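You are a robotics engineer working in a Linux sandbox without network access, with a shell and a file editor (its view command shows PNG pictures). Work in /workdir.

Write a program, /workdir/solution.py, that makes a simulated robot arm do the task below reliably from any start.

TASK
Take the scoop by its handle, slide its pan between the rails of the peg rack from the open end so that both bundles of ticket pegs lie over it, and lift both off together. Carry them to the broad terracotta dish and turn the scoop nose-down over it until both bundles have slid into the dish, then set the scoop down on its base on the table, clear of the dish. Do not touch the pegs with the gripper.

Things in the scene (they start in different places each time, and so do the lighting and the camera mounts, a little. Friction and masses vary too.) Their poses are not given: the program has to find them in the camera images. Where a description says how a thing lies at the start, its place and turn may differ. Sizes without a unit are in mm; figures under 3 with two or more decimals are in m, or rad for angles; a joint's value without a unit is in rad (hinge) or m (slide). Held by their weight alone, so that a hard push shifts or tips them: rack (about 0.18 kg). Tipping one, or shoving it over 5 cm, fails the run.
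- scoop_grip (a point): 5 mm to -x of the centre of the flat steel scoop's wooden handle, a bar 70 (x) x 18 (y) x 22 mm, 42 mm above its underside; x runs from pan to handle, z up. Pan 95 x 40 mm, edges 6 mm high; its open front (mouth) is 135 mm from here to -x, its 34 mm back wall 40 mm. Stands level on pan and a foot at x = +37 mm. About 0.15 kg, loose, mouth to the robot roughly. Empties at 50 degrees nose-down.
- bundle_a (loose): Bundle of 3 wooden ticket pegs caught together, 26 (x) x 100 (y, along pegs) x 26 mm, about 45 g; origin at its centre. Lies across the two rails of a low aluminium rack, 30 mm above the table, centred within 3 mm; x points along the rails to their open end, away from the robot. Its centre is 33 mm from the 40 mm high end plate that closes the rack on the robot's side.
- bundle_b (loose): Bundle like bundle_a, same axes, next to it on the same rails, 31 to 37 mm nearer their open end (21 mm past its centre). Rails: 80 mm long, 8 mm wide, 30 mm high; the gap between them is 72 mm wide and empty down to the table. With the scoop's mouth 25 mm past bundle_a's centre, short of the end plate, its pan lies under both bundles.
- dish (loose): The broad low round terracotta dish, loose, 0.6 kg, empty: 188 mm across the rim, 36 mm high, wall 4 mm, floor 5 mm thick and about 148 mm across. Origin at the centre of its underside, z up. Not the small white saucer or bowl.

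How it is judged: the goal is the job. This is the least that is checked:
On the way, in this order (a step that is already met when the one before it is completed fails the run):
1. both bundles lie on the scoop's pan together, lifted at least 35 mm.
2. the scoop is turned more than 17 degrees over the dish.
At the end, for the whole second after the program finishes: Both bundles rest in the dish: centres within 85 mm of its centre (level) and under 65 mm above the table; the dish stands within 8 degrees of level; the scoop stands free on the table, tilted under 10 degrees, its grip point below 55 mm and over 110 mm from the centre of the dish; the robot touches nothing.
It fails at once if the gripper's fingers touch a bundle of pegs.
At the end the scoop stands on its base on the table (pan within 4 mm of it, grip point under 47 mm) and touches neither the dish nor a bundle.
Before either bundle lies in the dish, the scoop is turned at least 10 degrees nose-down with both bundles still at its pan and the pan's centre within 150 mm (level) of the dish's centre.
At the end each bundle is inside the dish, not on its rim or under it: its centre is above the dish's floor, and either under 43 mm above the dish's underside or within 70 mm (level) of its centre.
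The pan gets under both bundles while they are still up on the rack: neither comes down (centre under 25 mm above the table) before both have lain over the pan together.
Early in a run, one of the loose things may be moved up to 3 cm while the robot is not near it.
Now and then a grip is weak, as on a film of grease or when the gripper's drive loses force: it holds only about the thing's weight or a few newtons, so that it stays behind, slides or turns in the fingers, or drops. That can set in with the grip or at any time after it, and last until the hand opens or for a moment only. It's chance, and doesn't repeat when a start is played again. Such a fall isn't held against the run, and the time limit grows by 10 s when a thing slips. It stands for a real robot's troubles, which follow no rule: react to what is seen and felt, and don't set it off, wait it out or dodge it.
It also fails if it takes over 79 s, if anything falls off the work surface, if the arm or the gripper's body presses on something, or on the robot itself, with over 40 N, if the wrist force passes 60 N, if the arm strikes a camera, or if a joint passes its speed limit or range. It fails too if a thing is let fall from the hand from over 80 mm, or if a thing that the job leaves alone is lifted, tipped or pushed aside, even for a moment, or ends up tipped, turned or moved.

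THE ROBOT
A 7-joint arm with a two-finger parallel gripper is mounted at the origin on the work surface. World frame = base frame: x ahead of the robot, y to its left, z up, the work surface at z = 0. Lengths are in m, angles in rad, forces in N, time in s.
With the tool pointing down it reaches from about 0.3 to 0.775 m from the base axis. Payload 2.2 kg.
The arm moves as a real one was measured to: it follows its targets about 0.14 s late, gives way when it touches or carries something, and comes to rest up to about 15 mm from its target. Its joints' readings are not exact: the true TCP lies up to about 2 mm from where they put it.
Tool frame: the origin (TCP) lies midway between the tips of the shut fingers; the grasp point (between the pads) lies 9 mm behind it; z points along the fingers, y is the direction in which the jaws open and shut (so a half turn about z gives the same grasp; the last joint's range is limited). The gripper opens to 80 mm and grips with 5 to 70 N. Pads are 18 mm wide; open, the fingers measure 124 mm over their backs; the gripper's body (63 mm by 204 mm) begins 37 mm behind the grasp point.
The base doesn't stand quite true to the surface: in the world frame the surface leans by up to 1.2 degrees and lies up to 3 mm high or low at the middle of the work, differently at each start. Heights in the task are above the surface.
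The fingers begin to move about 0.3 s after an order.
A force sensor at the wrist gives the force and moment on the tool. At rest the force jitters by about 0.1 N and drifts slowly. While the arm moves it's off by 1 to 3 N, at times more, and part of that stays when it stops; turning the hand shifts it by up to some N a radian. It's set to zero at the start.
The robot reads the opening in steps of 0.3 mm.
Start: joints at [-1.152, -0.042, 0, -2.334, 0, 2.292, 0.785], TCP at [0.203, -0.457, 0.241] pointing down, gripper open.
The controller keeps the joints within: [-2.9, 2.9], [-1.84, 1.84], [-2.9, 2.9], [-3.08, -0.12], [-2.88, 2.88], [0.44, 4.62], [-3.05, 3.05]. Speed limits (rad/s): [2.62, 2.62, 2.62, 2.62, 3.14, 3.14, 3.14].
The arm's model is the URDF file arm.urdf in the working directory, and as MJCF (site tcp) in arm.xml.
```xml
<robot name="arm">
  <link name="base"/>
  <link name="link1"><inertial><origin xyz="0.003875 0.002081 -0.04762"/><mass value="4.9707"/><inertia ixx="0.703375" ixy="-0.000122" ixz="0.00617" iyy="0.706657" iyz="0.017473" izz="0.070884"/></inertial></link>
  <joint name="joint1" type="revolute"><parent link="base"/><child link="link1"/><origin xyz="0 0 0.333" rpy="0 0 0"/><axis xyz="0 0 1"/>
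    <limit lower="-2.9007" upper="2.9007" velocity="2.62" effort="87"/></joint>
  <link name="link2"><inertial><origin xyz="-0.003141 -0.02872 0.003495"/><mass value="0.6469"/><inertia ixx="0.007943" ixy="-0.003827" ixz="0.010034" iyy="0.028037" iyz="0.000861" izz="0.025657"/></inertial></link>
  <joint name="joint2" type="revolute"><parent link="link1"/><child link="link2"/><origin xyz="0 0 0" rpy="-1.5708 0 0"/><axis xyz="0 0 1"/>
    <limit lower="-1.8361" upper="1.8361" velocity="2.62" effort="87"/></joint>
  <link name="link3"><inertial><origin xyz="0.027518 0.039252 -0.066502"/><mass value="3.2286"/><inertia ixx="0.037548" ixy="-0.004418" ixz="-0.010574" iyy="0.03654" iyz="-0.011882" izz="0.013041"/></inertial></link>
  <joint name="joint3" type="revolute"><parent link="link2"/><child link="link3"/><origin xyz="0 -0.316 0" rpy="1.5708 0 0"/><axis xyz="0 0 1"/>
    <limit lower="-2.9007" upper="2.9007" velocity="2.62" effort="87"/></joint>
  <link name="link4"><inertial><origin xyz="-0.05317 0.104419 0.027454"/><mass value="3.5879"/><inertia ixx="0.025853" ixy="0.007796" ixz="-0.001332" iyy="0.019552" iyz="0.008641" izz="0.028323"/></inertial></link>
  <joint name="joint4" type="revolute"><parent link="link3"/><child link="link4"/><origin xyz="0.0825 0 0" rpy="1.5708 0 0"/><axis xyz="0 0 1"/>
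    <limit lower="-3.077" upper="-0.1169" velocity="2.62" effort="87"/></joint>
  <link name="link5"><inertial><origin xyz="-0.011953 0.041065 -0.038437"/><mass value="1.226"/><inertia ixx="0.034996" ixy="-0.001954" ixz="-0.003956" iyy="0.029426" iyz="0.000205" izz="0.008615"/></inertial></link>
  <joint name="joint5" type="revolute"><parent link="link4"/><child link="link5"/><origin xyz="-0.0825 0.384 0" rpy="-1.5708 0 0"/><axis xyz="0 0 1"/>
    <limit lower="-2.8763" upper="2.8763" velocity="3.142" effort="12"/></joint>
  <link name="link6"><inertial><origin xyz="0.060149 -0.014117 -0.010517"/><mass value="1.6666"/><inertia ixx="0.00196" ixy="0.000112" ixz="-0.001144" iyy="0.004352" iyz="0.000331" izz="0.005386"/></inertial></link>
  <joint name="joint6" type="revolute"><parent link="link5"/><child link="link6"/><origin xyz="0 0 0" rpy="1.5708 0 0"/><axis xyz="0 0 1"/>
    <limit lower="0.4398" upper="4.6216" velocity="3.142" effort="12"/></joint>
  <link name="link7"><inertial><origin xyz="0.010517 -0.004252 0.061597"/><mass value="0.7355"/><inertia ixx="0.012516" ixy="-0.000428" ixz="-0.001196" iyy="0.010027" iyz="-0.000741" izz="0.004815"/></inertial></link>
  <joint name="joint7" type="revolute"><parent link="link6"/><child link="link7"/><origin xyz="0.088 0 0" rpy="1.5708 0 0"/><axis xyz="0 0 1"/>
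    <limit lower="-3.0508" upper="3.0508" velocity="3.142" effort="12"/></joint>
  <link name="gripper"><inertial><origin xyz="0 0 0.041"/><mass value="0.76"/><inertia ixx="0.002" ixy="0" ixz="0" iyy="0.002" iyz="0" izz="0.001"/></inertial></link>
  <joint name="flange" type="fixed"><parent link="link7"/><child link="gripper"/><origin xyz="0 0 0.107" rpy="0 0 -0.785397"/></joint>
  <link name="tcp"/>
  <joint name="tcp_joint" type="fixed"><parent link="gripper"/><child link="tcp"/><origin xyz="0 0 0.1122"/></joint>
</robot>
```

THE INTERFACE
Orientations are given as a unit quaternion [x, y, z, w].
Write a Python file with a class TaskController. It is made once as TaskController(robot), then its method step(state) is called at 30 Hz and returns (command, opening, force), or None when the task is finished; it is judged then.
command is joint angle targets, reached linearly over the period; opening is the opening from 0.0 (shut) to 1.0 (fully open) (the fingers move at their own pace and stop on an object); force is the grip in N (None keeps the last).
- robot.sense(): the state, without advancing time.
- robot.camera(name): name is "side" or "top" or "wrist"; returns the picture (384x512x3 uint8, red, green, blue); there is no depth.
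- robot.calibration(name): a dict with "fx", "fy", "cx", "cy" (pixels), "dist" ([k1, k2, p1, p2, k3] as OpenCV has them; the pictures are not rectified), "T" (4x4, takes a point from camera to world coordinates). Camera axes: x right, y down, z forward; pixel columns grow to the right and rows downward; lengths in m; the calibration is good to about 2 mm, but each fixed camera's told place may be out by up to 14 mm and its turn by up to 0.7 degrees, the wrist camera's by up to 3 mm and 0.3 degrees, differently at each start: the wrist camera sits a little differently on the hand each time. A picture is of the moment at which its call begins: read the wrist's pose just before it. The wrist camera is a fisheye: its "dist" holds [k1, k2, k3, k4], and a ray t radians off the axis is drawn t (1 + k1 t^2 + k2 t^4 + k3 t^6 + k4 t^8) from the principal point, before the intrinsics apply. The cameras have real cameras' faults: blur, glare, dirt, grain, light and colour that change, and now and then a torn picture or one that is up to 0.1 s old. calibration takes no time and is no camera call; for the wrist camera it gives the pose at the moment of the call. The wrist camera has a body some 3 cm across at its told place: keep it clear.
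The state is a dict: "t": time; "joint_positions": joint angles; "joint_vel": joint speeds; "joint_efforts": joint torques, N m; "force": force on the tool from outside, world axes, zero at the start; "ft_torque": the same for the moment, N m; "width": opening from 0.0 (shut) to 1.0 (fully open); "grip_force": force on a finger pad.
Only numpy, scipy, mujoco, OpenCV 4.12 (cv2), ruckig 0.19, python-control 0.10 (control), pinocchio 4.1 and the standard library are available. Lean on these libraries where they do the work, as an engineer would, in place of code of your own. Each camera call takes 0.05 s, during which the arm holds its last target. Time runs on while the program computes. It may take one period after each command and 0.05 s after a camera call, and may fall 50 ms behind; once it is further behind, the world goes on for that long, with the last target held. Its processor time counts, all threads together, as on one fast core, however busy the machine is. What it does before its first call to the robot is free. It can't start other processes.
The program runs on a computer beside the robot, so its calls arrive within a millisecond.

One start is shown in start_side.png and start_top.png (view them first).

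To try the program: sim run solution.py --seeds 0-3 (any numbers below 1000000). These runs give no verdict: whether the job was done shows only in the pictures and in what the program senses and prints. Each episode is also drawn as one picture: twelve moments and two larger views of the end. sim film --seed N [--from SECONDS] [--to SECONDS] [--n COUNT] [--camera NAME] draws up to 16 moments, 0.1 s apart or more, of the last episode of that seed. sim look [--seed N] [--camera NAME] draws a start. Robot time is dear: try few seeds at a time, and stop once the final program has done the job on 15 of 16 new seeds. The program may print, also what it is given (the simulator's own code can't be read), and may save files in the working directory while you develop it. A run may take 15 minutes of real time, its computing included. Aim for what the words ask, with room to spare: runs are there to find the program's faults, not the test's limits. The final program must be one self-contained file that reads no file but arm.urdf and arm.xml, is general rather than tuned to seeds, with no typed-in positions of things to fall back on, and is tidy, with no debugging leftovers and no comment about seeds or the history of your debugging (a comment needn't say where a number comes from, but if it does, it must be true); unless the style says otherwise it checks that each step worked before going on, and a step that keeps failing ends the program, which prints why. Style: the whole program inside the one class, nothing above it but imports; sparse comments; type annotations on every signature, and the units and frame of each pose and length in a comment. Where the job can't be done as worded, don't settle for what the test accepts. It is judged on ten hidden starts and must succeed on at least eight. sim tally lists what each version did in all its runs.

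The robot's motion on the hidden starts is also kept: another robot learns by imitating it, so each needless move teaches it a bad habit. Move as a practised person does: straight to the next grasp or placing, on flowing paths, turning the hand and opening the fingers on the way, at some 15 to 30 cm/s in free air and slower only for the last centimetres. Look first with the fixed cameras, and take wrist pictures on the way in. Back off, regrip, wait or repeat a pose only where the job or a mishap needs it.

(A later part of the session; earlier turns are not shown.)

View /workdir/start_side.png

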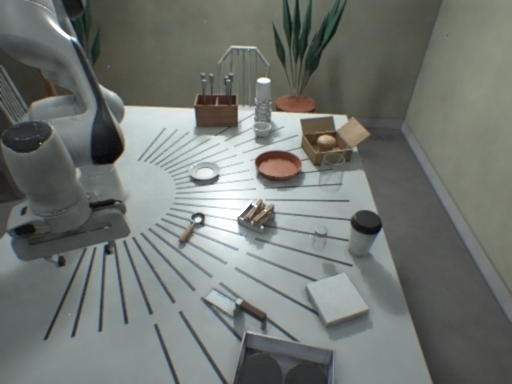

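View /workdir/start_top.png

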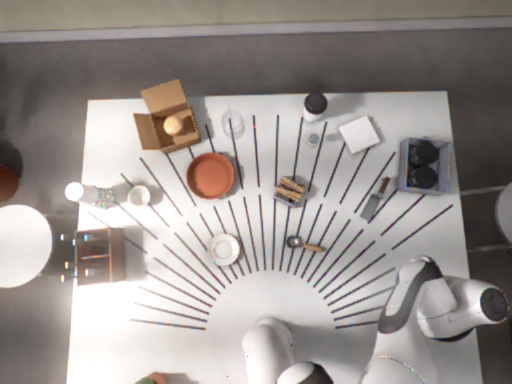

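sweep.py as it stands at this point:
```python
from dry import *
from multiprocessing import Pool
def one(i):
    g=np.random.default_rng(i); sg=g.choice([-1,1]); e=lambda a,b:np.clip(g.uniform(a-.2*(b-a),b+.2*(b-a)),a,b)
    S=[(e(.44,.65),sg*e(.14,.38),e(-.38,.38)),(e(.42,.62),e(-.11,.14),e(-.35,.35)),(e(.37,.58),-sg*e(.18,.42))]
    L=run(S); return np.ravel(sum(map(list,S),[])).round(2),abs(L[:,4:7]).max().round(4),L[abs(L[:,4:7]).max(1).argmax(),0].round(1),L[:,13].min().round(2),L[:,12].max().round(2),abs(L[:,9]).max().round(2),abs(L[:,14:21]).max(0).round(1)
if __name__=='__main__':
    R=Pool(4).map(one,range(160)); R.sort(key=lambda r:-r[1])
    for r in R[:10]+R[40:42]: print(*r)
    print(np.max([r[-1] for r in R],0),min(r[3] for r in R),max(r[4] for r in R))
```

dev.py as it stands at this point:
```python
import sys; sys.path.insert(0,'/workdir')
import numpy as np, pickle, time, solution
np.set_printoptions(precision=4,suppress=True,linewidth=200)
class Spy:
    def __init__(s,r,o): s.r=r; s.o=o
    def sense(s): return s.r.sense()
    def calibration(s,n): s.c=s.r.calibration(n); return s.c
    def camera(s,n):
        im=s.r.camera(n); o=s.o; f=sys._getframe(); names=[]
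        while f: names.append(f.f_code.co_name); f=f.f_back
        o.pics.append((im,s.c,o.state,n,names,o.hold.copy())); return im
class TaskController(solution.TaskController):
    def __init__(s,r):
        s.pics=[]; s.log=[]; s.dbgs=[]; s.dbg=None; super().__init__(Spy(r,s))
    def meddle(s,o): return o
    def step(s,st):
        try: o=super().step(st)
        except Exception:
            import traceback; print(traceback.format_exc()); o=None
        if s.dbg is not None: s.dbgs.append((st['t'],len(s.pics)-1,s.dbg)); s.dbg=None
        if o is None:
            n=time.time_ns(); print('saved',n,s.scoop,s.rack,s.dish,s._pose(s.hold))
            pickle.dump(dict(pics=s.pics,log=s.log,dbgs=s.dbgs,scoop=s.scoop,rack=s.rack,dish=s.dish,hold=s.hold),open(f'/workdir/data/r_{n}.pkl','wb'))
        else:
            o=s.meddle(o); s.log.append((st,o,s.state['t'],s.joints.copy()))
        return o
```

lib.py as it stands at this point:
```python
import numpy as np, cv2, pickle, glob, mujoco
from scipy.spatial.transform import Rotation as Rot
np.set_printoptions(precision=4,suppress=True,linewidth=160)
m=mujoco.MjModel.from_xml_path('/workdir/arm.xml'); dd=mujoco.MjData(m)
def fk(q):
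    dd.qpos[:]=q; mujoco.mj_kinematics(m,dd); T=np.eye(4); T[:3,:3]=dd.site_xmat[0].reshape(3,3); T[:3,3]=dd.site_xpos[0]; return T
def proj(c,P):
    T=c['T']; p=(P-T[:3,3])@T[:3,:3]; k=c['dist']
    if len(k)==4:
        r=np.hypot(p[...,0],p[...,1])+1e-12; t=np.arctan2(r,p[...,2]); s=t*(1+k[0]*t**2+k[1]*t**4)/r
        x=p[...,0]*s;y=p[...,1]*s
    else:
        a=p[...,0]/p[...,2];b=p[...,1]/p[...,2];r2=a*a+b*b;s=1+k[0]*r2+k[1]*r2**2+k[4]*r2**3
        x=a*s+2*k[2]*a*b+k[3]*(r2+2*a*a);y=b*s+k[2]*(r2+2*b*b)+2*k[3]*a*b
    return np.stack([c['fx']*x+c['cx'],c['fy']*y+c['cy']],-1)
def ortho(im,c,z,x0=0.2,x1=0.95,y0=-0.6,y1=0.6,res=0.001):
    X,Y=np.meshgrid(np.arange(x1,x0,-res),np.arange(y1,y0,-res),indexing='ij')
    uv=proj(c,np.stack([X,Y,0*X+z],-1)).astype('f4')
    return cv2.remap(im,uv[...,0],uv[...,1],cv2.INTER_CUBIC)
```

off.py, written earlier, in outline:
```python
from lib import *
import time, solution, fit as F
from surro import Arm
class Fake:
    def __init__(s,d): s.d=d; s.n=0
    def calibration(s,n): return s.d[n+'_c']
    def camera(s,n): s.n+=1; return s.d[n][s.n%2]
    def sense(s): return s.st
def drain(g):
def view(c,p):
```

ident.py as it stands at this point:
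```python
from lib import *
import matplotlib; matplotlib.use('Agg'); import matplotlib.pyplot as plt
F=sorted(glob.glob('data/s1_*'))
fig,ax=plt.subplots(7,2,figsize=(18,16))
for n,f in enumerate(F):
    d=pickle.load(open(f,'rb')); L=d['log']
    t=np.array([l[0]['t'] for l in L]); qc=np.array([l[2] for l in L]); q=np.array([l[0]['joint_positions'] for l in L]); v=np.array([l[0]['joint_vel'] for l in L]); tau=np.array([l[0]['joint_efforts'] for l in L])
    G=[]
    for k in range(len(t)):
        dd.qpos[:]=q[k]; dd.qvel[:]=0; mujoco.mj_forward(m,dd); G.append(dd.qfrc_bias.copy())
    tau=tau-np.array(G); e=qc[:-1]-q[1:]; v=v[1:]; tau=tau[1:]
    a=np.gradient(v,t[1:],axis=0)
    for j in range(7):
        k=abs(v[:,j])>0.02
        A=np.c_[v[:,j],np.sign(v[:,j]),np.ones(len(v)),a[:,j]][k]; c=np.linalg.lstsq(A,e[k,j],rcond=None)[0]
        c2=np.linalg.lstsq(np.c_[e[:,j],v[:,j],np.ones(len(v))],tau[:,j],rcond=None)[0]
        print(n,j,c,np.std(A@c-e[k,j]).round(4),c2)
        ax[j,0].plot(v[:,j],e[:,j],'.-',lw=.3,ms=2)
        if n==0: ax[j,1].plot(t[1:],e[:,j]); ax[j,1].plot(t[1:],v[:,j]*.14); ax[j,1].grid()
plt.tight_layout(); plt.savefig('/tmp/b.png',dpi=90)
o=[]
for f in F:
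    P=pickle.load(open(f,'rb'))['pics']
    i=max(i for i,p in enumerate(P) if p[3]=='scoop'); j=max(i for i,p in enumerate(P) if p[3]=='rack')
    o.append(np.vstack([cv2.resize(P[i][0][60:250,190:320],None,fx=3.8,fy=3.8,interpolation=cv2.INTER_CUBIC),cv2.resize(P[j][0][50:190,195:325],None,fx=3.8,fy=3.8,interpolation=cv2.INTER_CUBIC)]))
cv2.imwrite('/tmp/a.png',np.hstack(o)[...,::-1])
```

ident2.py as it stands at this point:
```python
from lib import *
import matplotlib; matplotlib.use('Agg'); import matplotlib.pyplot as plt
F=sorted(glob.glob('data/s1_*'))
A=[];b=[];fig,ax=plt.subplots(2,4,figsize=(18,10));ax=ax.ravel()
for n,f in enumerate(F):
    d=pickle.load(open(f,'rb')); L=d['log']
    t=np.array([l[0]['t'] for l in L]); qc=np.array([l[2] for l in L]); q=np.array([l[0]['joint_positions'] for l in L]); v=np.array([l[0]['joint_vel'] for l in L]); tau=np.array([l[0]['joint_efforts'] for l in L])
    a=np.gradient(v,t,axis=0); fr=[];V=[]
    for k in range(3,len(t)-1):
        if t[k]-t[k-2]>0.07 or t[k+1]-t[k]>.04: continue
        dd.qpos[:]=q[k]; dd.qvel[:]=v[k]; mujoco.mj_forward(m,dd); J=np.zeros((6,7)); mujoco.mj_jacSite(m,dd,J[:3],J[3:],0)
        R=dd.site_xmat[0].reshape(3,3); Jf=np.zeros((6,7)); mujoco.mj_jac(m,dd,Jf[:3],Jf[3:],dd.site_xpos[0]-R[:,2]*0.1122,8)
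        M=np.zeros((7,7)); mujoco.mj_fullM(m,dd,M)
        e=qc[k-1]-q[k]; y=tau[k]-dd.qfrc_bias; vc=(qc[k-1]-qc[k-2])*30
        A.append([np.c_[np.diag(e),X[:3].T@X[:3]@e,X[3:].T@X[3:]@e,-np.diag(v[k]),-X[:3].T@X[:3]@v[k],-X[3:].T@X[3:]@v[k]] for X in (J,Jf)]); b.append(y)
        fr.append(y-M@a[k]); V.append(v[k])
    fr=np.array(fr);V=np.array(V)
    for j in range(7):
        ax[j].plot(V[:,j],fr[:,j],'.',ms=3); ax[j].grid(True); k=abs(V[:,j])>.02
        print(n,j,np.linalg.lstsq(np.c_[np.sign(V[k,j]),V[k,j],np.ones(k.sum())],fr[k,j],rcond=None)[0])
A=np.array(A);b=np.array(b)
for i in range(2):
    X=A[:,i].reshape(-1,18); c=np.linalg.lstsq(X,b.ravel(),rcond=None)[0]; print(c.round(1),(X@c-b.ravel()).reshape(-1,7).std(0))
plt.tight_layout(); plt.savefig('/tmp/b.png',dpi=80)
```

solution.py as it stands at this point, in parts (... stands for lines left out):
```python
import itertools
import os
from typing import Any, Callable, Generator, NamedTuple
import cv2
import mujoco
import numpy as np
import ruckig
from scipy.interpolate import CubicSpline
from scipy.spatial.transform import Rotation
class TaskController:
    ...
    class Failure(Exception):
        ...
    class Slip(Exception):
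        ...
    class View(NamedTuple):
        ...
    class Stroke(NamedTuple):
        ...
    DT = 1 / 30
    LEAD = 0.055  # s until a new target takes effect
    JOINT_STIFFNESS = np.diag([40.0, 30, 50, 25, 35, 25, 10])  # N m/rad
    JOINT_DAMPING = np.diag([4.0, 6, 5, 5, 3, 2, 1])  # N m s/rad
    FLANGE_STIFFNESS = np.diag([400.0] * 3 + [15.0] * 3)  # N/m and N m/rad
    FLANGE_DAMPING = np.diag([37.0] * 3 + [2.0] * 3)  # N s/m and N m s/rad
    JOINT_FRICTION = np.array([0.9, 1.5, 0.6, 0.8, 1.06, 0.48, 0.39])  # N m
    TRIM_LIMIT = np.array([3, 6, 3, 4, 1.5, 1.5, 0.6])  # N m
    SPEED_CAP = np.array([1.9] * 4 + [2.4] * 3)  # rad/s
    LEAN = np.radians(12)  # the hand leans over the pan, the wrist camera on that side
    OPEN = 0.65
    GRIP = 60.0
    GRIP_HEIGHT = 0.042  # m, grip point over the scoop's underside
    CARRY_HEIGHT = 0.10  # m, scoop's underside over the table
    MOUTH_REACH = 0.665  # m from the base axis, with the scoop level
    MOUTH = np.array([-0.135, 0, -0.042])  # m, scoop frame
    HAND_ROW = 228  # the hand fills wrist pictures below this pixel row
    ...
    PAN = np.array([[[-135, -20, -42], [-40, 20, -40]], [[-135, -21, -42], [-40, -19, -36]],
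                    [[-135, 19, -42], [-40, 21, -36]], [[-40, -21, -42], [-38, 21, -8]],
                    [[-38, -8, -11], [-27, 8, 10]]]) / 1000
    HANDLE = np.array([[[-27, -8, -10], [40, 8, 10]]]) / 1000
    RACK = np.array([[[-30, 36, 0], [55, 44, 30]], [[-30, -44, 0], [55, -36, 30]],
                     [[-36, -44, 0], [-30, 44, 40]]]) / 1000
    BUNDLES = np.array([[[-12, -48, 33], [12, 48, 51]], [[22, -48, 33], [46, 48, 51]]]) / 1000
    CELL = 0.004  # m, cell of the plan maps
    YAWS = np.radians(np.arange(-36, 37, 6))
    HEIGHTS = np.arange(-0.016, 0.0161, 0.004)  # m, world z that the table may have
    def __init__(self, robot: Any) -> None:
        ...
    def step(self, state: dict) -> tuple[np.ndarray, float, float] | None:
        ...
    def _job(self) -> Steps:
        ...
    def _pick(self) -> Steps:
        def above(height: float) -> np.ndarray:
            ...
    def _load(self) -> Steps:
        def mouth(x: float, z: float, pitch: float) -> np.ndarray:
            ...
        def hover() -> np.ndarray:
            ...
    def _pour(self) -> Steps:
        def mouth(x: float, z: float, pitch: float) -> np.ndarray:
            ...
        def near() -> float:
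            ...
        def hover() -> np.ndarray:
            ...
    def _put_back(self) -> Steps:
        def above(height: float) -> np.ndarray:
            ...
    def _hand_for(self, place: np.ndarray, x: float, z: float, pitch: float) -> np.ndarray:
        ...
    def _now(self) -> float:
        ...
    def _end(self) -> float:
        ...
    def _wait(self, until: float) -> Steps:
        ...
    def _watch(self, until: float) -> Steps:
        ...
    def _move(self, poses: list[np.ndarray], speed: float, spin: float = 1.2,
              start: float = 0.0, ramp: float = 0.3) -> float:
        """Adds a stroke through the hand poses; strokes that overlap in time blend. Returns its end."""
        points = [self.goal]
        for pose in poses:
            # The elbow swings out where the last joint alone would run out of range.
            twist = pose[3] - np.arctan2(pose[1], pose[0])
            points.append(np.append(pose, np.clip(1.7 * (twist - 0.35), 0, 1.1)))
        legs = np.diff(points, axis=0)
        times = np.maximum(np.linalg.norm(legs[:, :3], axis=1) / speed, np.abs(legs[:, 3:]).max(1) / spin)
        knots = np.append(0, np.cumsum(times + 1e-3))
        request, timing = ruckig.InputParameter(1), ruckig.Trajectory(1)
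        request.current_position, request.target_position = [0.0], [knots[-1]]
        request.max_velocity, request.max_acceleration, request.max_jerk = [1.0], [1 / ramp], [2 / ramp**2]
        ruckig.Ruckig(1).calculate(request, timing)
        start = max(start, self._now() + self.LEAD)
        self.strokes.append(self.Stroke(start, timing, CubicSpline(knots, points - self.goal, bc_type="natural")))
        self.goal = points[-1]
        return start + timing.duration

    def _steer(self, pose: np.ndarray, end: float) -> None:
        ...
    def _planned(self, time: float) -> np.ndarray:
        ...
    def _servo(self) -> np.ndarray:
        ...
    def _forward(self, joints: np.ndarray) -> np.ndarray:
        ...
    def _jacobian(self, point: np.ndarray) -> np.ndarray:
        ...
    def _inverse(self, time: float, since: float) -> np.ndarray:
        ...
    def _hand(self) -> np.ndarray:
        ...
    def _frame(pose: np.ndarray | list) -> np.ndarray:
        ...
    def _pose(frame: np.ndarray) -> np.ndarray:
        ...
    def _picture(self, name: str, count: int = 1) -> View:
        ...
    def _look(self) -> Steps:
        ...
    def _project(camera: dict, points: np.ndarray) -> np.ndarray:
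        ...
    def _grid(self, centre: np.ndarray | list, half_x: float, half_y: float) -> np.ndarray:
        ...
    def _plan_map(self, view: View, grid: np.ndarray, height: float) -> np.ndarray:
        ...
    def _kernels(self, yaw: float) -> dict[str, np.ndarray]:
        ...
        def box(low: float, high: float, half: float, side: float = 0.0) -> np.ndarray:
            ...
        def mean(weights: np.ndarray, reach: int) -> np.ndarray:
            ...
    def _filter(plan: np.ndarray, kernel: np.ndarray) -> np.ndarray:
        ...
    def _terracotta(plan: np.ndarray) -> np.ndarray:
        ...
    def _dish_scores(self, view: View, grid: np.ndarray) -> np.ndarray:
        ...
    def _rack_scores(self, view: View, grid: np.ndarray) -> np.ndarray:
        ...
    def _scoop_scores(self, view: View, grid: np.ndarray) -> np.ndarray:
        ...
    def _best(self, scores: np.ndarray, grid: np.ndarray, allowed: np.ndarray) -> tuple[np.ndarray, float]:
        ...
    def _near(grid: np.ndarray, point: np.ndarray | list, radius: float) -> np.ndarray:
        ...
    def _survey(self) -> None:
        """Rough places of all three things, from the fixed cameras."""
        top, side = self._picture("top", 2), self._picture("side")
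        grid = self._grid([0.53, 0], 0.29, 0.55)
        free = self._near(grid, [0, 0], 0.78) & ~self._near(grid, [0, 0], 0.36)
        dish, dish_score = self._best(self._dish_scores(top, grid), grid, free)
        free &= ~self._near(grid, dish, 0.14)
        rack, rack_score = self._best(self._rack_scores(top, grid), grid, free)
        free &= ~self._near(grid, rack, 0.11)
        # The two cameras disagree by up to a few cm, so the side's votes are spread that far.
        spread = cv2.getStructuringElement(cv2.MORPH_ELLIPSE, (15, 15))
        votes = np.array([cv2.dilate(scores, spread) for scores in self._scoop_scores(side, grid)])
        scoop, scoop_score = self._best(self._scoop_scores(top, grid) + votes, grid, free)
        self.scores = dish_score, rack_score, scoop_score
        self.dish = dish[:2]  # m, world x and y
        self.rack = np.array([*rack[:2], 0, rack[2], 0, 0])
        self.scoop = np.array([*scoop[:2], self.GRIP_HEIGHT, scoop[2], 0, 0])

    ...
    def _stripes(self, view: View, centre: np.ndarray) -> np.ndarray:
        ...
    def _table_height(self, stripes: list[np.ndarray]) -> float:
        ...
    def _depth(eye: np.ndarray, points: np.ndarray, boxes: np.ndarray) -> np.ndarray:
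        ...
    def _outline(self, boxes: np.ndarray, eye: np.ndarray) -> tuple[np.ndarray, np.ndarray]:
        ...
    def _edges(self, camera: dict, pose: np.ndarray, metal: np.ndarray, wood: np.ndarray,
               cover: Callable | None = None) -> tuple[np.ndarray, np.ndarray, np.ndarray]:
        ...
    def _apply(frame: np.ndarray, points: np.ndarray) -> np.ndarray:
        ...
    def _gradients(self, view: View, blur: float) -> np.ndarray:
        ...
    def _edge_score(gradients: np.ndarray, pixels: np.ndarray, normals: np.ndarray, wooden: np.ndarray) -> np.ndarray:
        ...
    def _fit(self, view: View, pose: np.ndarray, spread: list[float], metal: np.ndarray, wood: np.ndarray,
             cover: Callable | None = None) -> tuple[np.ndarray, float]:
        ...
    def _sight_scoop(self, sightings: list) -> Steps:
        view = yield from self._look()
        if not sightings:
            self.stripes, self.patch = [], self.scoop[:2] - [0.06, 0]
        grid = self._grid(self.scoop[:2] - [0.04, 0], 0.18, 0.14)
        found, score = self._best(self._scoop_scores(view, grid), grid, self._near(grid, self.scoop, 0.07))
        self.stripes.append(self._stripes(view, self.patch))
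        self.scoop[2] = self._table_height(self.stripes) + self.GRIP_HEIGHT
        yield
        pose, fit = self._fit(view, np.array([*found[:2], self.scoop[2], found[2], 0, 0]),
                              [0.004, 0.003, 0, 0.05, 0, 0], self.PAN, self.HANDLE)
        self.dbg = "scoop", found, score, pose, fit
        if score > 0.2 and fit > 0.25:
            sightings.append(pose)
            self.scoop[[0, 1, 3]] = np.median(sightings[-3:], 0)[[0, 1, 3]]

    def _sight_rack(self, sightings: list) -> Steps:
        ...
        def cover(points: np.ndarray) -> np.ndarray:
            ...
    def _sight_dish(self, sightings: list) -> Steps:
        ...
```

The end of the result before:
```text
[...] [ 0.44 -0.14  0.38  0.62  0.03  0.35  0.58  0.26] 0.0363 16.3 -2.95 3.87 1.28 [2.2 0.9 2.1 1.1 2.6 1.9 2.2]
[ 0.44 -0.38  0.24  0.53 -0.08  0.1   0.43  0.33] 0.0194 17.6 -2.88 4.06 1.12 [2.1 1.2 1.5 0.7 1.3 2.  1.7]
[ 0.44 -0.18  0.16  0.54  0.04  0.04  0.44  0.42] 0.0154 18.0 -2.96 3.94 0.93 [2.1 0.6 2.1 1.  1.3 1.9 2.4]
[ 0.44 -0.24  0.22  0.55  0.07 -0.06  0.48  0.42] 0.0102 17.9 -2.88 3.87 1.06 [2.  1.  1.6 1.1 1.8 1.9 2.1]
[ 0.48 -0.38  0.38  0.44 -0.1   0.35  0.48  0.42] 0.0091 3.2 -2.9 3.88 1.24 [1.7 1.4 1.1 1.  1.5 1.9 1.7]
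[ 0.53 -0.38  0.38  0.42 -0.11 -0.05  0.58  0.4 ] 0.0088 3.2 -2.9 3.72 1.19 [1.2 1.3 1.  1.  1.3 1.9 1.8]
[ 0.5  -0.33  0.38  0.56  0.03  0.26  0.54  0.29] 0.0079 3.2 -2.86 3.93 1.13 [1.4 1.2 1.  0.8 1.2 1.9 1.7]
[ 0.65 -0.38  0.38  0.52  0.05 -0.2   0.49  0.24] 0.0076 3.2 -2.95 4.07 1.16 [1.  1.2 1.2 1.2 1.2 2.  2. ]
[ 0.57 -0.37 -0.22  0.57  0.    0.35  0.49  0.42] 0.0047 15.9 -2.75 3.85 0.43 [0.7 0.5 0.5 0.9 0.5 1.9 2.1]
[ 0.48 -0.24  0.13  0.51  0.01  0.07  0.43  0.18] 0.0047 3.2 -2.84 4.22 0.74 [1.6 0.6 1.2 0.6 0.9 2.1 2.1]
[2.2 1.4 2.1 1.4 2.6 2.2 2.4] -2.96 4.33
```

```bash
cd /workdir; python - <<'E'
s=open('solution.py').read()
s=s.replace('''        legs = np.diff(points, axis=0)
        times = np.maximum(np.linalg.norm(legs[:, :3], axis=1) / speed, np.abs(legs[:, 3:]).max(1) / spin)
''','''        points = np.array(points)
        legs, swing = np.abs(np.diff(points, axis=0)), np.abs(np.diff(np.arctan2(points[:, 1], points[:, 0])))
        times = np.max([np.linalg.norm(legs[:, :3], axis=1) / speed, legs[:, 3:6].max(1) / spin,
                        (swing + legs[:, 6]) / 0.7], 0)
''')
open('solution.py','w').write(s)
E
OMP_NUM_THREADS=1 python sweep.py;  sim run dev.py --seeds 1-2
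```

```text
[ 0.44 -0.14  0.38  0.62  0.03  0.35  0.58  0.26] 0.0256 16.4 -2.95 3.87 1.28 [2.2 0.9 2.1 1.1 2.6 1.9 2.2]
[ 0.44 -0.18  0.16  0.54  0.04  0.04  0.44  0.42] 0.0154 18.0 -2.96 3.94 0.93 [2.1 0.6 2.1 1.  1.3 1.9 2.4]
[ 0.46 -0.38  0.12  0.5   0.02 -0.03  0.37  0.23] 0.0143 17.0 -2.95 4.29 1.01 [2.1 0.9 1.5 0.6 1.2 2.2 1.8]
[ 0.44 -0.31  0.38  0.6   0.14 -0.27  0.4   0.25] 0.013 17.5 -2.91 4.2 1.21 [2.  1.3 1.5 0.8 1.6 2.1 1.8]
[ 0.44 -0.24  0.22  0.55  0.07 -0.06  0.48  0.42] 0.0102 17.9 -2.88 3.87 1.06 [2.  1.  1.6 1.1 1.8 1.9 2.1]
[ 0.48 -0.38  0.38  0.44 -0.1   0.35  0.48  0.42] 0.0091 3.2 -2.9 3.88 1.25 [1.4 1.4 1.1 0.9 1.5 1.9 1.7]
[ 0.53 -0.38  0.38  0.42 -0.11 -0.05  0.58  0.4 ] 0.0088 3.2 -2.9 3.72 1.2 [1.  1.3 1.  0.9 1.3 1.9 1.8]
[ 0.44 -0.38  0.24  0.53 -0.08  0.1   0.43  0.33] 0.008 3.1 -2.86 4.06 1.13 [1.9 1.2 1.2 0.6 1.3 2.  1.7]
[ 0.5  -0.33  0.38  0.56  0.03  0.26  0.54  0.29] 0.0079 3.2 -2.86 3.93 1.14 [1.1 1.2 1.  0.6 1.2 1.9 1.7]
[ 0.65 -0.38  0.38  0.52  0.05 -0.2   0.49  0.24] 0.0076 3.2 -2.95 4.07 1.16 [0.9 1.2 1.2 1.2 1.2 2.  2. ]
[ 0.57 -0.37 -0.22  0.57  0.    0.35  0.49  0.42] 0.0047 15.9 -2.75 3.85 0.43 [0.7 0.5 0.5 0.9 0.5 1.9 2.1]
[ 0.48 -0.24  0.13  0.51  0.01  0.07  0.43  0.18] 0.0047 3.2 -2.84 4.22 0.74 [1.5 0.6 1.2 0.6 0.9 2.1 2.1]
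[2.2 1.4 2.1 1.4 2.6 2.2 2.4] -2.96 4.33
seed 1: ran (21.87 s, 0.24 s of it while the program computed)
  peaks (forces smoothed over 0.04 s; joint_speed as a share of its limit): {'wrist_N': 3.12, 'joint_speed': 0.72}
  printed:
    saved 1799223566612367134 [ 0.5816 -0.2772  0.0425 -0.1673  0.      0.    ] [0.5036 0.1303 0.001  0.2237 0.     0.    ] [0.502 0.356] [ 0.0004  0.     -0.0002  0.      0.0001  0.    ]
seed 2: ran (21.47 s, 0.29 s of it while the program computed)
  peaks (forces smoothed over 0.04 s; joint_speed as a share of its limit): {'wrist_N': 3.37, 'joint_speed': 0.62}
  printed:
    saved 1799223564849768127 [0.5906 0.297  0.0393 0.0421 0.     0.    ] [ 0.5408  0.023   0.     -0.1397  0.      0.    ] [ 0.51  -0.216] [-0.0006 -0.     -0.0004  0.     -0.0001  0.    ]
seed 1 drawn, picture: /workdir/pics/film_26_1.png
seed 2 drawn, picture: /workdir/pics/film_26_2.png
2 run
```

View /workdir/pics/film_26_1.png

```bash
cd /workdir; cat > show.py <<'E'
from lib import *
import sys, solution
import matplotlib; matplotlib.use('Agg'); import matplotlib.pyplot as plt
c=solution.TaskController(None)
f=glob.glob(f'data/r_*{sys.argv[1]}.pkl')[0]; d=pickle.load(open(f,'rb'))
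t0,t1=map(float,sys.argv[2:4])
P=[p for p in d['pics'] if p[3]=='wrist' and t0<=p[2]['t']<=t1]
idx=np.unique(np.linspace(0,len(P)-1,24).astype(int))
o=[cv2.putText(cv2.resize(P[i][0][:270,130:380],None,fx=1.3,fy=1.3,interpolation=cv2.INTER_CUBIC),f"{P[i][2]['t']:.1f}",(5,20),0,.6,(0,255,0),2) for i in idx]
o+=[o[0]*0]*(-len(o)%6)
cv2.imwrite('/tmp/a.png',np.vstack([np.hstack(o[i:i+6]) for i in range(0,len(o),6)])[...,::-1])
L=d['log']; t=np.array([l[0]['t'] for l in L]); H=np.array([fk(l[0]['joint_positions'])@np.linalg.inv(c.tcp) for l in L]); M=np.r_[c.MOUTH,1]
k=[i for i,l in enumerate(L) if l[2]==l[0]['t']]
E=np.array([((H[i]-fk(L[i][3])@np.linalg.inv(c.tcp))@M)[:3] for i in k])
fig,ax=plt.subplots(6,1,figsize=(16,13),sharex=True)
ax[0].plot(t[k],E*1000); ax[1].plot(t[1:],np.linalg.norm(np.diff(H[:,:3,3],axis=0),axis=1)/np.diff(t)); ax[1].plot(t,(H@M)[:,2])
ax[2].plot(t,[l[0]['force'] for l in L]); ax[3].plot(t,[l[0]['ft_torque']@h[:3,:3] for l,h in zip(L,H)]); ax[4].plot(t,[[l[0]['width']*80,l[0]['grip_force']] for l in L]); ax[5].plot(t,[l[0]['joint_vel'] for l in L])
for a in ax:a.grid()
plt.tight_layout(); plt.savefig('/tmp/b.png',dpi=90)
if len(sys.argv)>4:
    for x in d['dbgs']: print(round(x[0],2),*[np.round(v,4) if not isinstance(v,str) else v for v in x[2]])
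E
python show.py 7134 3.5 17.5 1
```

View /tmp/a.png

View /tmp/b.png

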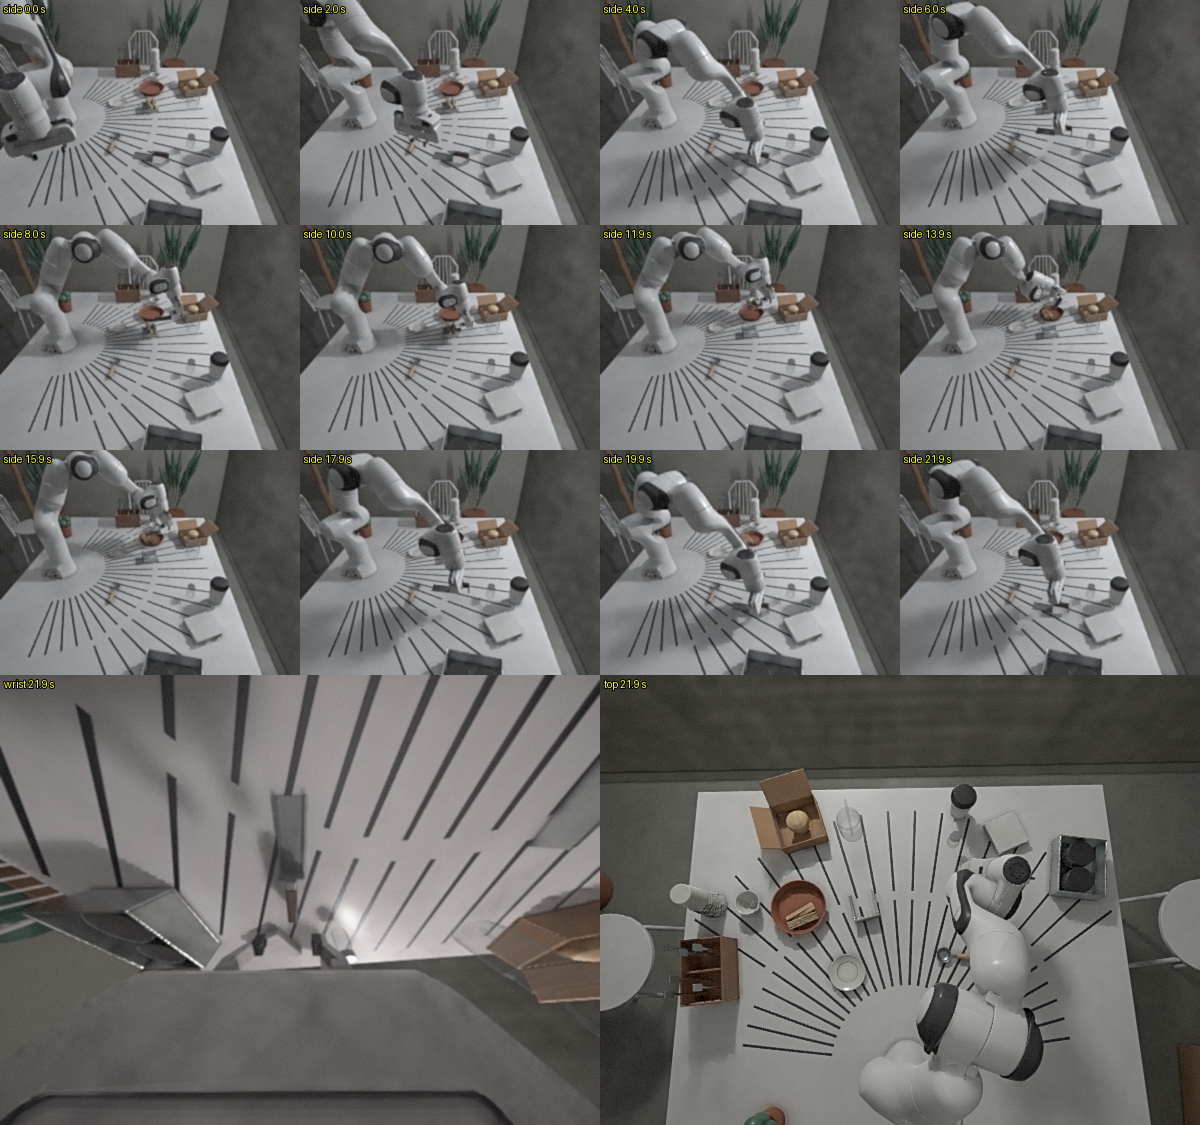

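```text
2.14 scoop [ 0.586  -0.276   0.1047] 0.5961 [ 0.5863 -0.2756  0.042  -0.16    0.      0.    ] 0.4565
2.39 scoop [ 0.5823 -0.2796 -0.2094] 0.7132 [ 0.5777 -0.2753  0.0478 -0.1604  0.      0.    ] 0.4935
2.64 scoop [ 0.586  -0.2795 -0.2094] 0.763 [ 0.5783 -0.2752  0.0482 -0.1573  0.      0.    ] 0.4899
2.89 scoop [ 0.5823 -0.2793 -0.2094] 0.7713 [ 0.5801 -0.2771  0.045  -0.1679  0.      0.    ] 0.5053
3.14 scoop [ 0.5783 -0.2793 -0.2094] 0.699 [ 0.5797 -0.2769  0.0448 -0.1712  0.      0.    ] 0.4971
3.39 scoop [ 0.5797 -0.2809 -0.2094] 0.6983 [ 0.5799 -0.2772  0.044  -0.1673  0.      0.    ] 0.487
3.64 scoop [ 0.6239 -0.2851 -0.1047] 0.6731 [ 0.6115 -0.282   0.0428 -0.1784  0.      0.    ] 0.4298
3.89 scoop [ 0.5839 -0.2772 -0.2094] 0.865 [ 0.5816 -0.2763  0.0425 -0.1489  0.      0.    ] 0.5186
6.83 rack [0.505  0.12   0.2094] 0.5501 [0.5018 0.1276 0.     0.2062 0.     0.    ] 0.4964
7.08 rack [0.5048 0.1276 0.2094] 0.5948 [0.5025 0.1277 0.0012 0.2187 0.     0.    ] 0.4833
7.33 rack [0.5012 0.1316 0.2094] 0.5839 [0.5026 0.13   0.003  0.2237 0.     0.    ] 0.4931
7.58 rack [0.5015 0.1357 0.2094] 0.4332 [0.5039 0.1303 0.001  0.2419 0.     0.    ] 0.4747
7.83 rack [0.5016 0.13   0.2094] 0.4225 [0.5036 0.1316 0.001  0.2204 0.     0.    ] 0.4662
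10.49 dish [ 0.506   0.352  -0.6283] 0.868
10.74 dish [ 0.506   0.352  -0.6283] 0.8876
10.99 dish [ 0.506   0.356  -0.6283] 0.906
11.24 dish [ 0.506   0.356  -0.6283] 0.8789
11.49 dish [ 0.506   0.356  -0.6283] 0.7862
11.74 dish [ 0.502   0.36   -0.6283] 0.646
11.99 dish [ 0.502   0.356  -0.6283] 0.495
12.24 dish [ 0.502   0.352  -0.6283] 0.4443
```

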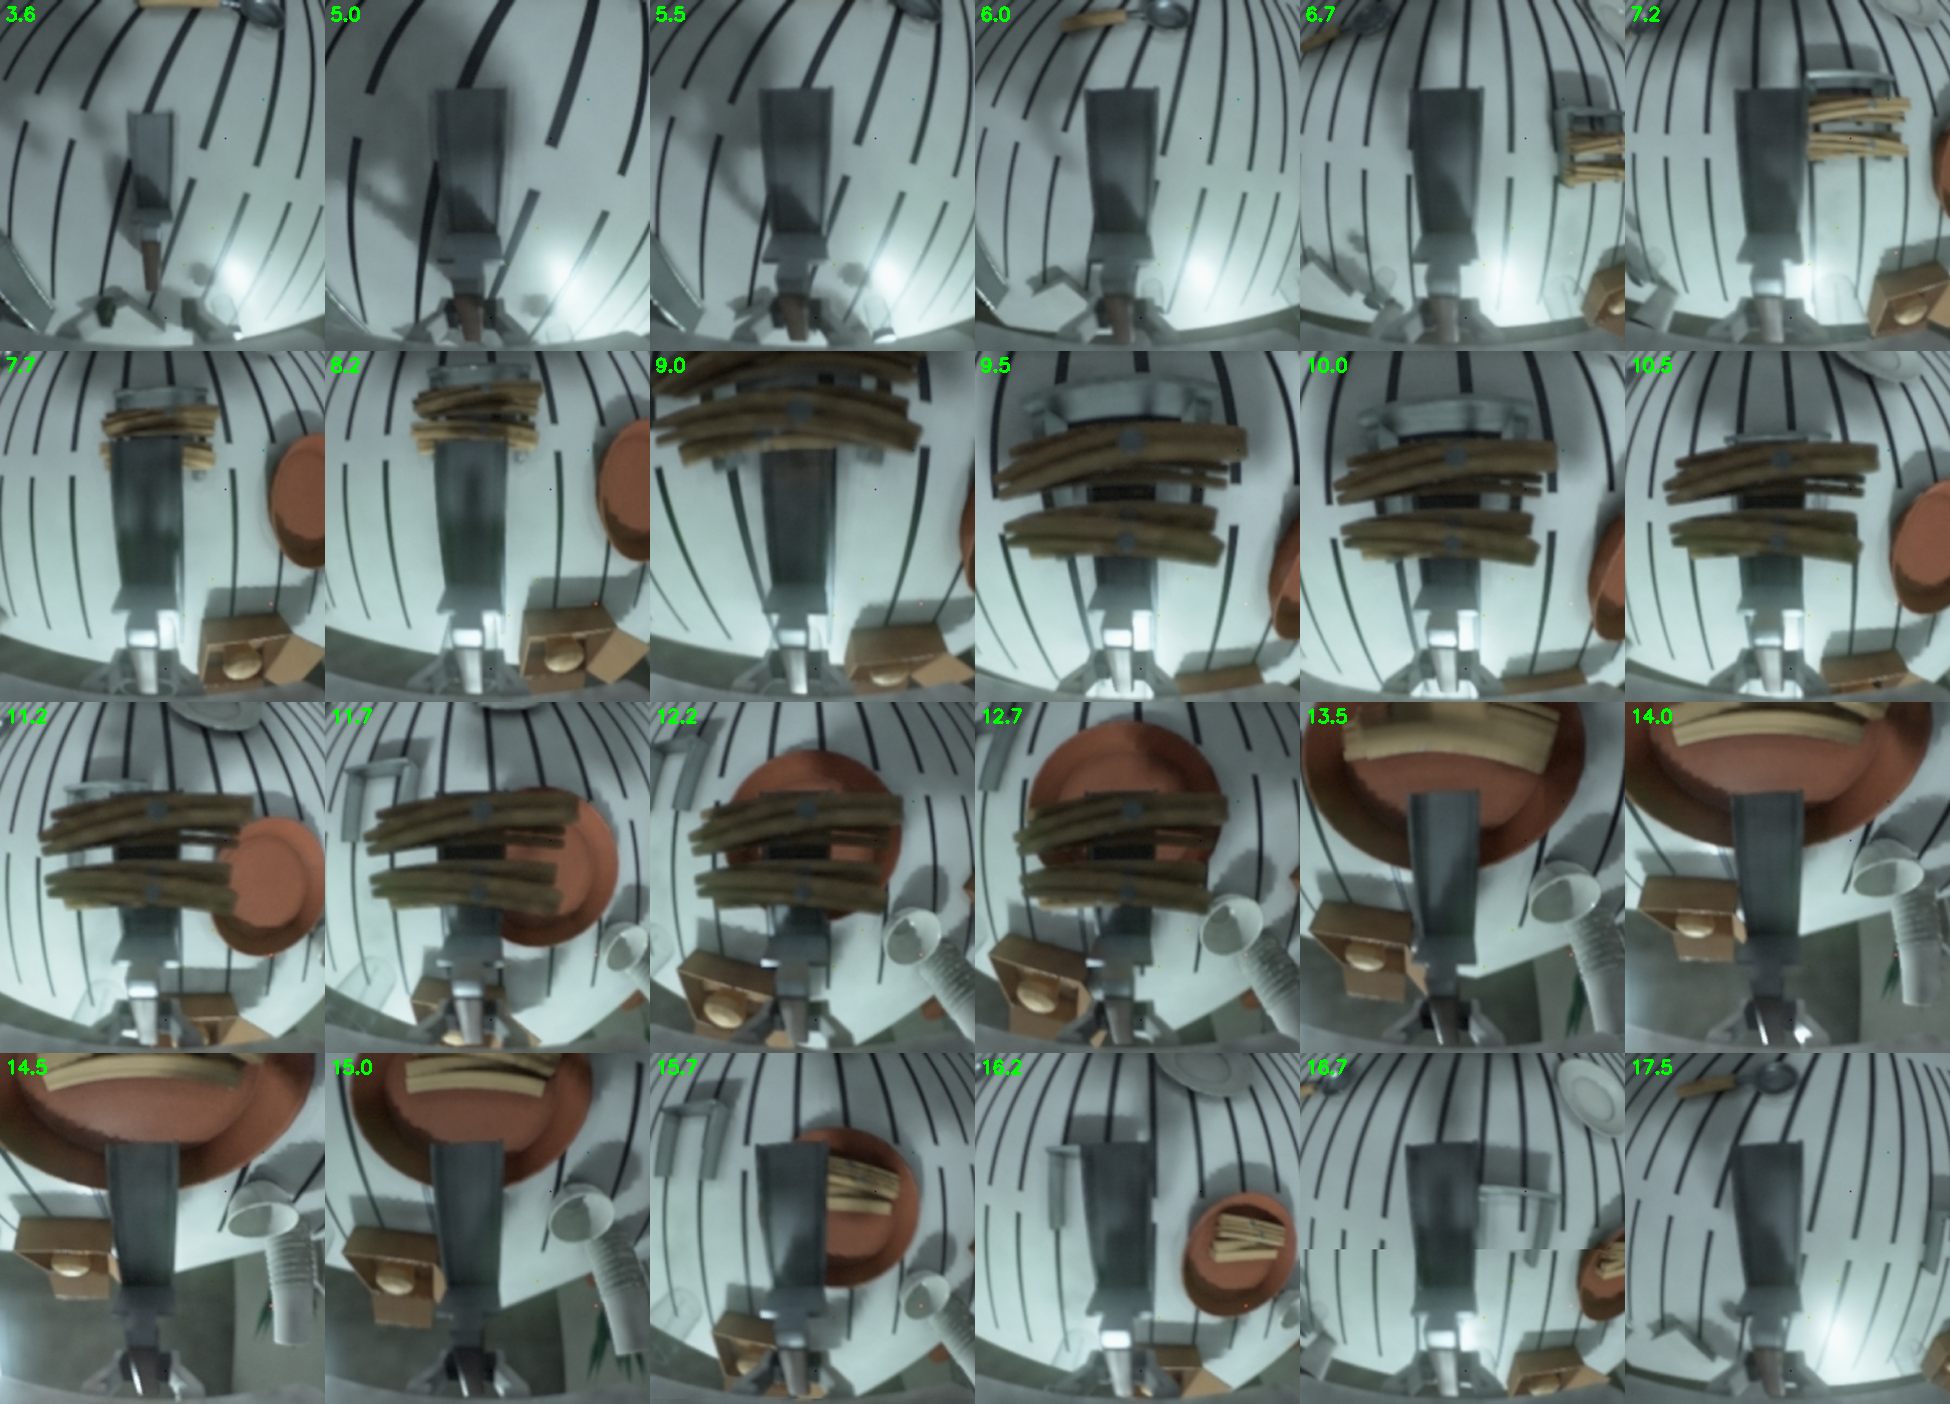

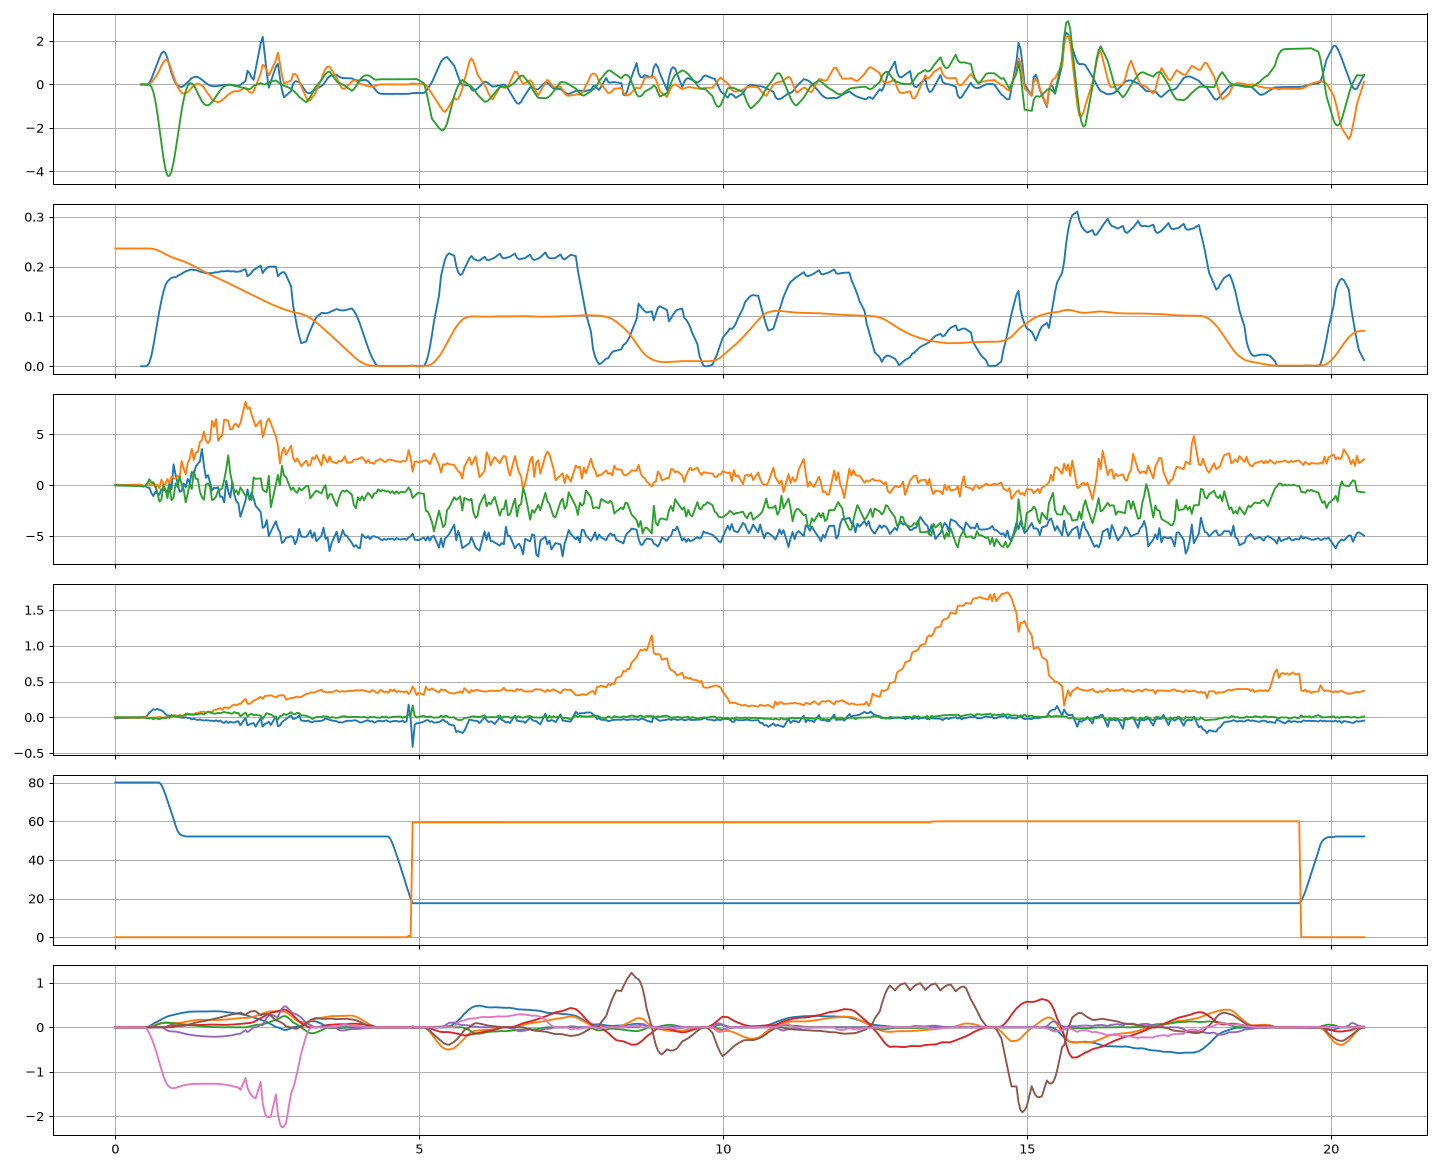

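```bash
cd /workdir; python - <<'E'
s=open('solution.py').read()
s=s.replace('''        scoop, scoop_score = self._best(self._scoop_scores(top, grid) + votes, grid, free)
''','''        pans = [grid - 0.09 * np.array([np.cos(yaw), np.sin(yaw)]) for yaw in self.YAWS]
        free = np.array([free & ~self._near(pan, dish, 0.14) & ~self._near(pan, rack, 0.08) for pan in pans])
        scoop, scoop_score = self._best(self._scoop_scores(top, grid) + votes, grid, free)
        self.dbgS = self._best(self._scoop_scores(top, grid) + votes, grid, free & ~self._near(grid, scoop, 0.09)) if self.robot.__class__.__name__ == "Fake" else 0
''')
s=s.replace('''        found, score = self._best(self._scoop_scores(view, grid), grid, self._near(grid, self.scoop, 0.07))
''','''        found, score = self.scoop[[0, 1, 3]], 1.0
        if len(sightings) < 3 or view.hand[2, 3] > 0.13:
            found, score = self._best(self._scoop_scores(view, grid), grid, self._near(grid, self.scoop, 0.07))
''')
open('solution.py','w').write(s)
E
OMP_NUM_THREADS=1 python -c "
from off import *
for f in sorted(glob.glob('data/s0_*')):
    d=pickle.load(open(f,'rb')); r=Fake(d); c=TC(r); c.state=r.st=d['st']; c._survey(); print(c.scoop[[0,1,3]],np.round(c.scores,2),c.dbgS)
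"; sim run dev.py --seeds 12-15
```

```text
[ 0.57   -0.256  -0.2094] [0.9  0.35 1.94] (array([ 0.686 , -0.276 , -0.1047]), np.float32(1.0356183))
[0.374  0.544  0.1047] [0.86 0.3  0.88] (array([ 0.542 ,  0.324 , -0.1047]), np.float32(0.8597897))
[ 0.614  -0.264  -0.2094] [0.91 0.41 1.69] (array([0.386 , 0.112 , 0.1047]), np.float32(0.9268949))
[0.566 0.208 0.   ] [0.86 0.51 2.38] (array([0.386 , 0.544 , 0.1047]), np.float32(0.85239553))
[ 0.618  -0.3     0.3142] [0.88 0.46 2.21] (array([0.358, 0.536, 0.   ]), np.float32(1.0566409))
[0.602 0.3   0.   ] [0.83 0.52 2.18] (array([ 0.378 ,  0.516 , -0.2094]), np.float32(1.0179892))
[0.522  0.364  0.3142] [0.79 0.39 1.65] (array([ 0.358 ,  0.536 , -0.1047]), np.float32(1.0828836))
[ 0.478  -0.36   -0.3142] [0.86 0.36 2.08] (array([ 0.566 , -0.416 , -0.4189]), np.float32(0.97479427))
[0.49   0.22   0.4189] [0.85 0.45 1.57] (array([ 0.366 ,  0.508 , -0.3142]), np.float32(0.8215481))
[ 0.454  -0.356  -0.1047] [0.89 0.4  1.92] (array([ 0.562 , -0.404 , -0.4189]), np.float32(1.0141551))
[ 0.546 -0.328  0.   ] [0.89 0.39 1.57] (array([0.374 , 0.544 , 0.1047]), np.float32(0.99197996))
[ 0.546   0.228  -0.1047] [0.81 0.35 1.81] (array([0.362 , 0.544 , 0.1047]), np.float32(1.026346))
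[ 0.614   0.14   -0.2094] [0.85 0.49 1.04] (array([0.39 , 0.116, 0.   ]), np.float32(0.92950964))
[ 0.578  -0.36    0.1047] [0.78 0.39 1.15] (array([ 0.686 , -0.348 ,  0.2094]), np.float32(0.7716173))
[ 0.478  -0.152   0.3142] [0.86 0.37 2.55] (array([ 0.57  , -0.16  ,  0.1047]), np.float32(0.99885404))
[ 0.518  -0.164   0.1047] [0.85 0.4  1.88] (array([0.354 , 0.544 , 0.1047]), np.float32(1.0625842))
[0.638  0.296  0.3142] [0.86 0.37 1.89] (array([ 0.702 , -0.208 ,  0.4189]), np.float32(0.93010753))
[ 0.546  -0.312  -0.3142] [0.88 0.46 1.89] (array([ 0.642 , -0.356 , -0.3142]), np.float32(1.1569037))
[ 0.578  -0.228  -0.2094] [0.88 0.47 2.01] (array([0.374, 0.54 , 0.   ]), np.float32(1.1246161))
[ 0.634  -0.248   0.2094] [0.83 0.51 2.  ] (array([ 0.722 , -0.28  , -0.2094]), np.float32(0.93278456))
seed 12: ran (21.27 s, 0.6 s of it while the program computed)
  peaks (forces smoothed over 0.04 s; joint_speed as a share of its limit): {'wrist_N': 3.74, 'joint_speed': 0.86}
  printed:
    saved 1799223749231702626 [ 0.5636  0.2319  0.0435 -0.0201  0.      0.    ] [ 0.521  -0.0319  0.0045 -0.3823  0.      0.    ] [ 0.374 -0.272] [ 0.0006 -0.     -0.      0.      0.0002  0.    ]
seed 13: ran (20.08 s, 0.6 s of it while the program computed)
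  peaks (forces smoothed over 0.04 s; joint_speed as a share of its limit): {'wrist_N': 3.66, 'joint_speed': 0.65}
  printed:
    saved 1799223745304452871 [ 0.6018  0.1311  0.0413 -0.1497  0.      0.    ] [ 0.6096 -0.0539  0.0008 -0.302   0.      0.    ] [ 0.488 -0.248] [-0.0002 -0.      0.0006  0.     -0.0001  0.    ]
seed 14: ran (21.68 s, 0.6 s of it while the program computed)
  peaks (forces smoothed over 0.04 s; joint_speed as a share of its limit): {'wrist_N': 12.66, 'joint_speed': 0.91}
  printed:
    saved 1799223753717012736 [ 0.5205 -0.175   0.045   0.1441  0.      0.    ] [0.5978 0.047  0.002  0.3781 0.     0.    ] [0.526 0.394] [-0.0008  0.     -0.0005  0.      0.0009  0.    ]
seed 15: ran (20.99 s, 0.72 s of it while the program computed)
  peaks (forces smoothed over 0.04 s; joint_speed as a share of its limit): {'wrist_N': 4.9, 'joint_speed': 0.9}
  printed:
    saved 1799223747812048914 [ 0.4644 -0.1838  0.0405  0.2251  0.      0.    ] [ 0.4252  0.0988 -0.0008 -0.0853  0.      0.    ] [0.39  0.288] [-0.001  -0.      0.0011  0.      0.0007  0.    ]
seed 12 drawn, picture: /workdir/pics/film_30_12.png
seed 13 drawn, picture: /workdir/pics/film_30_13.png
seed 14 drawn, picture: /workdir/pics/film_30_14.png
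seed 15 drawn, picture: /workdir/pics/film_30_15.png
4 run
```

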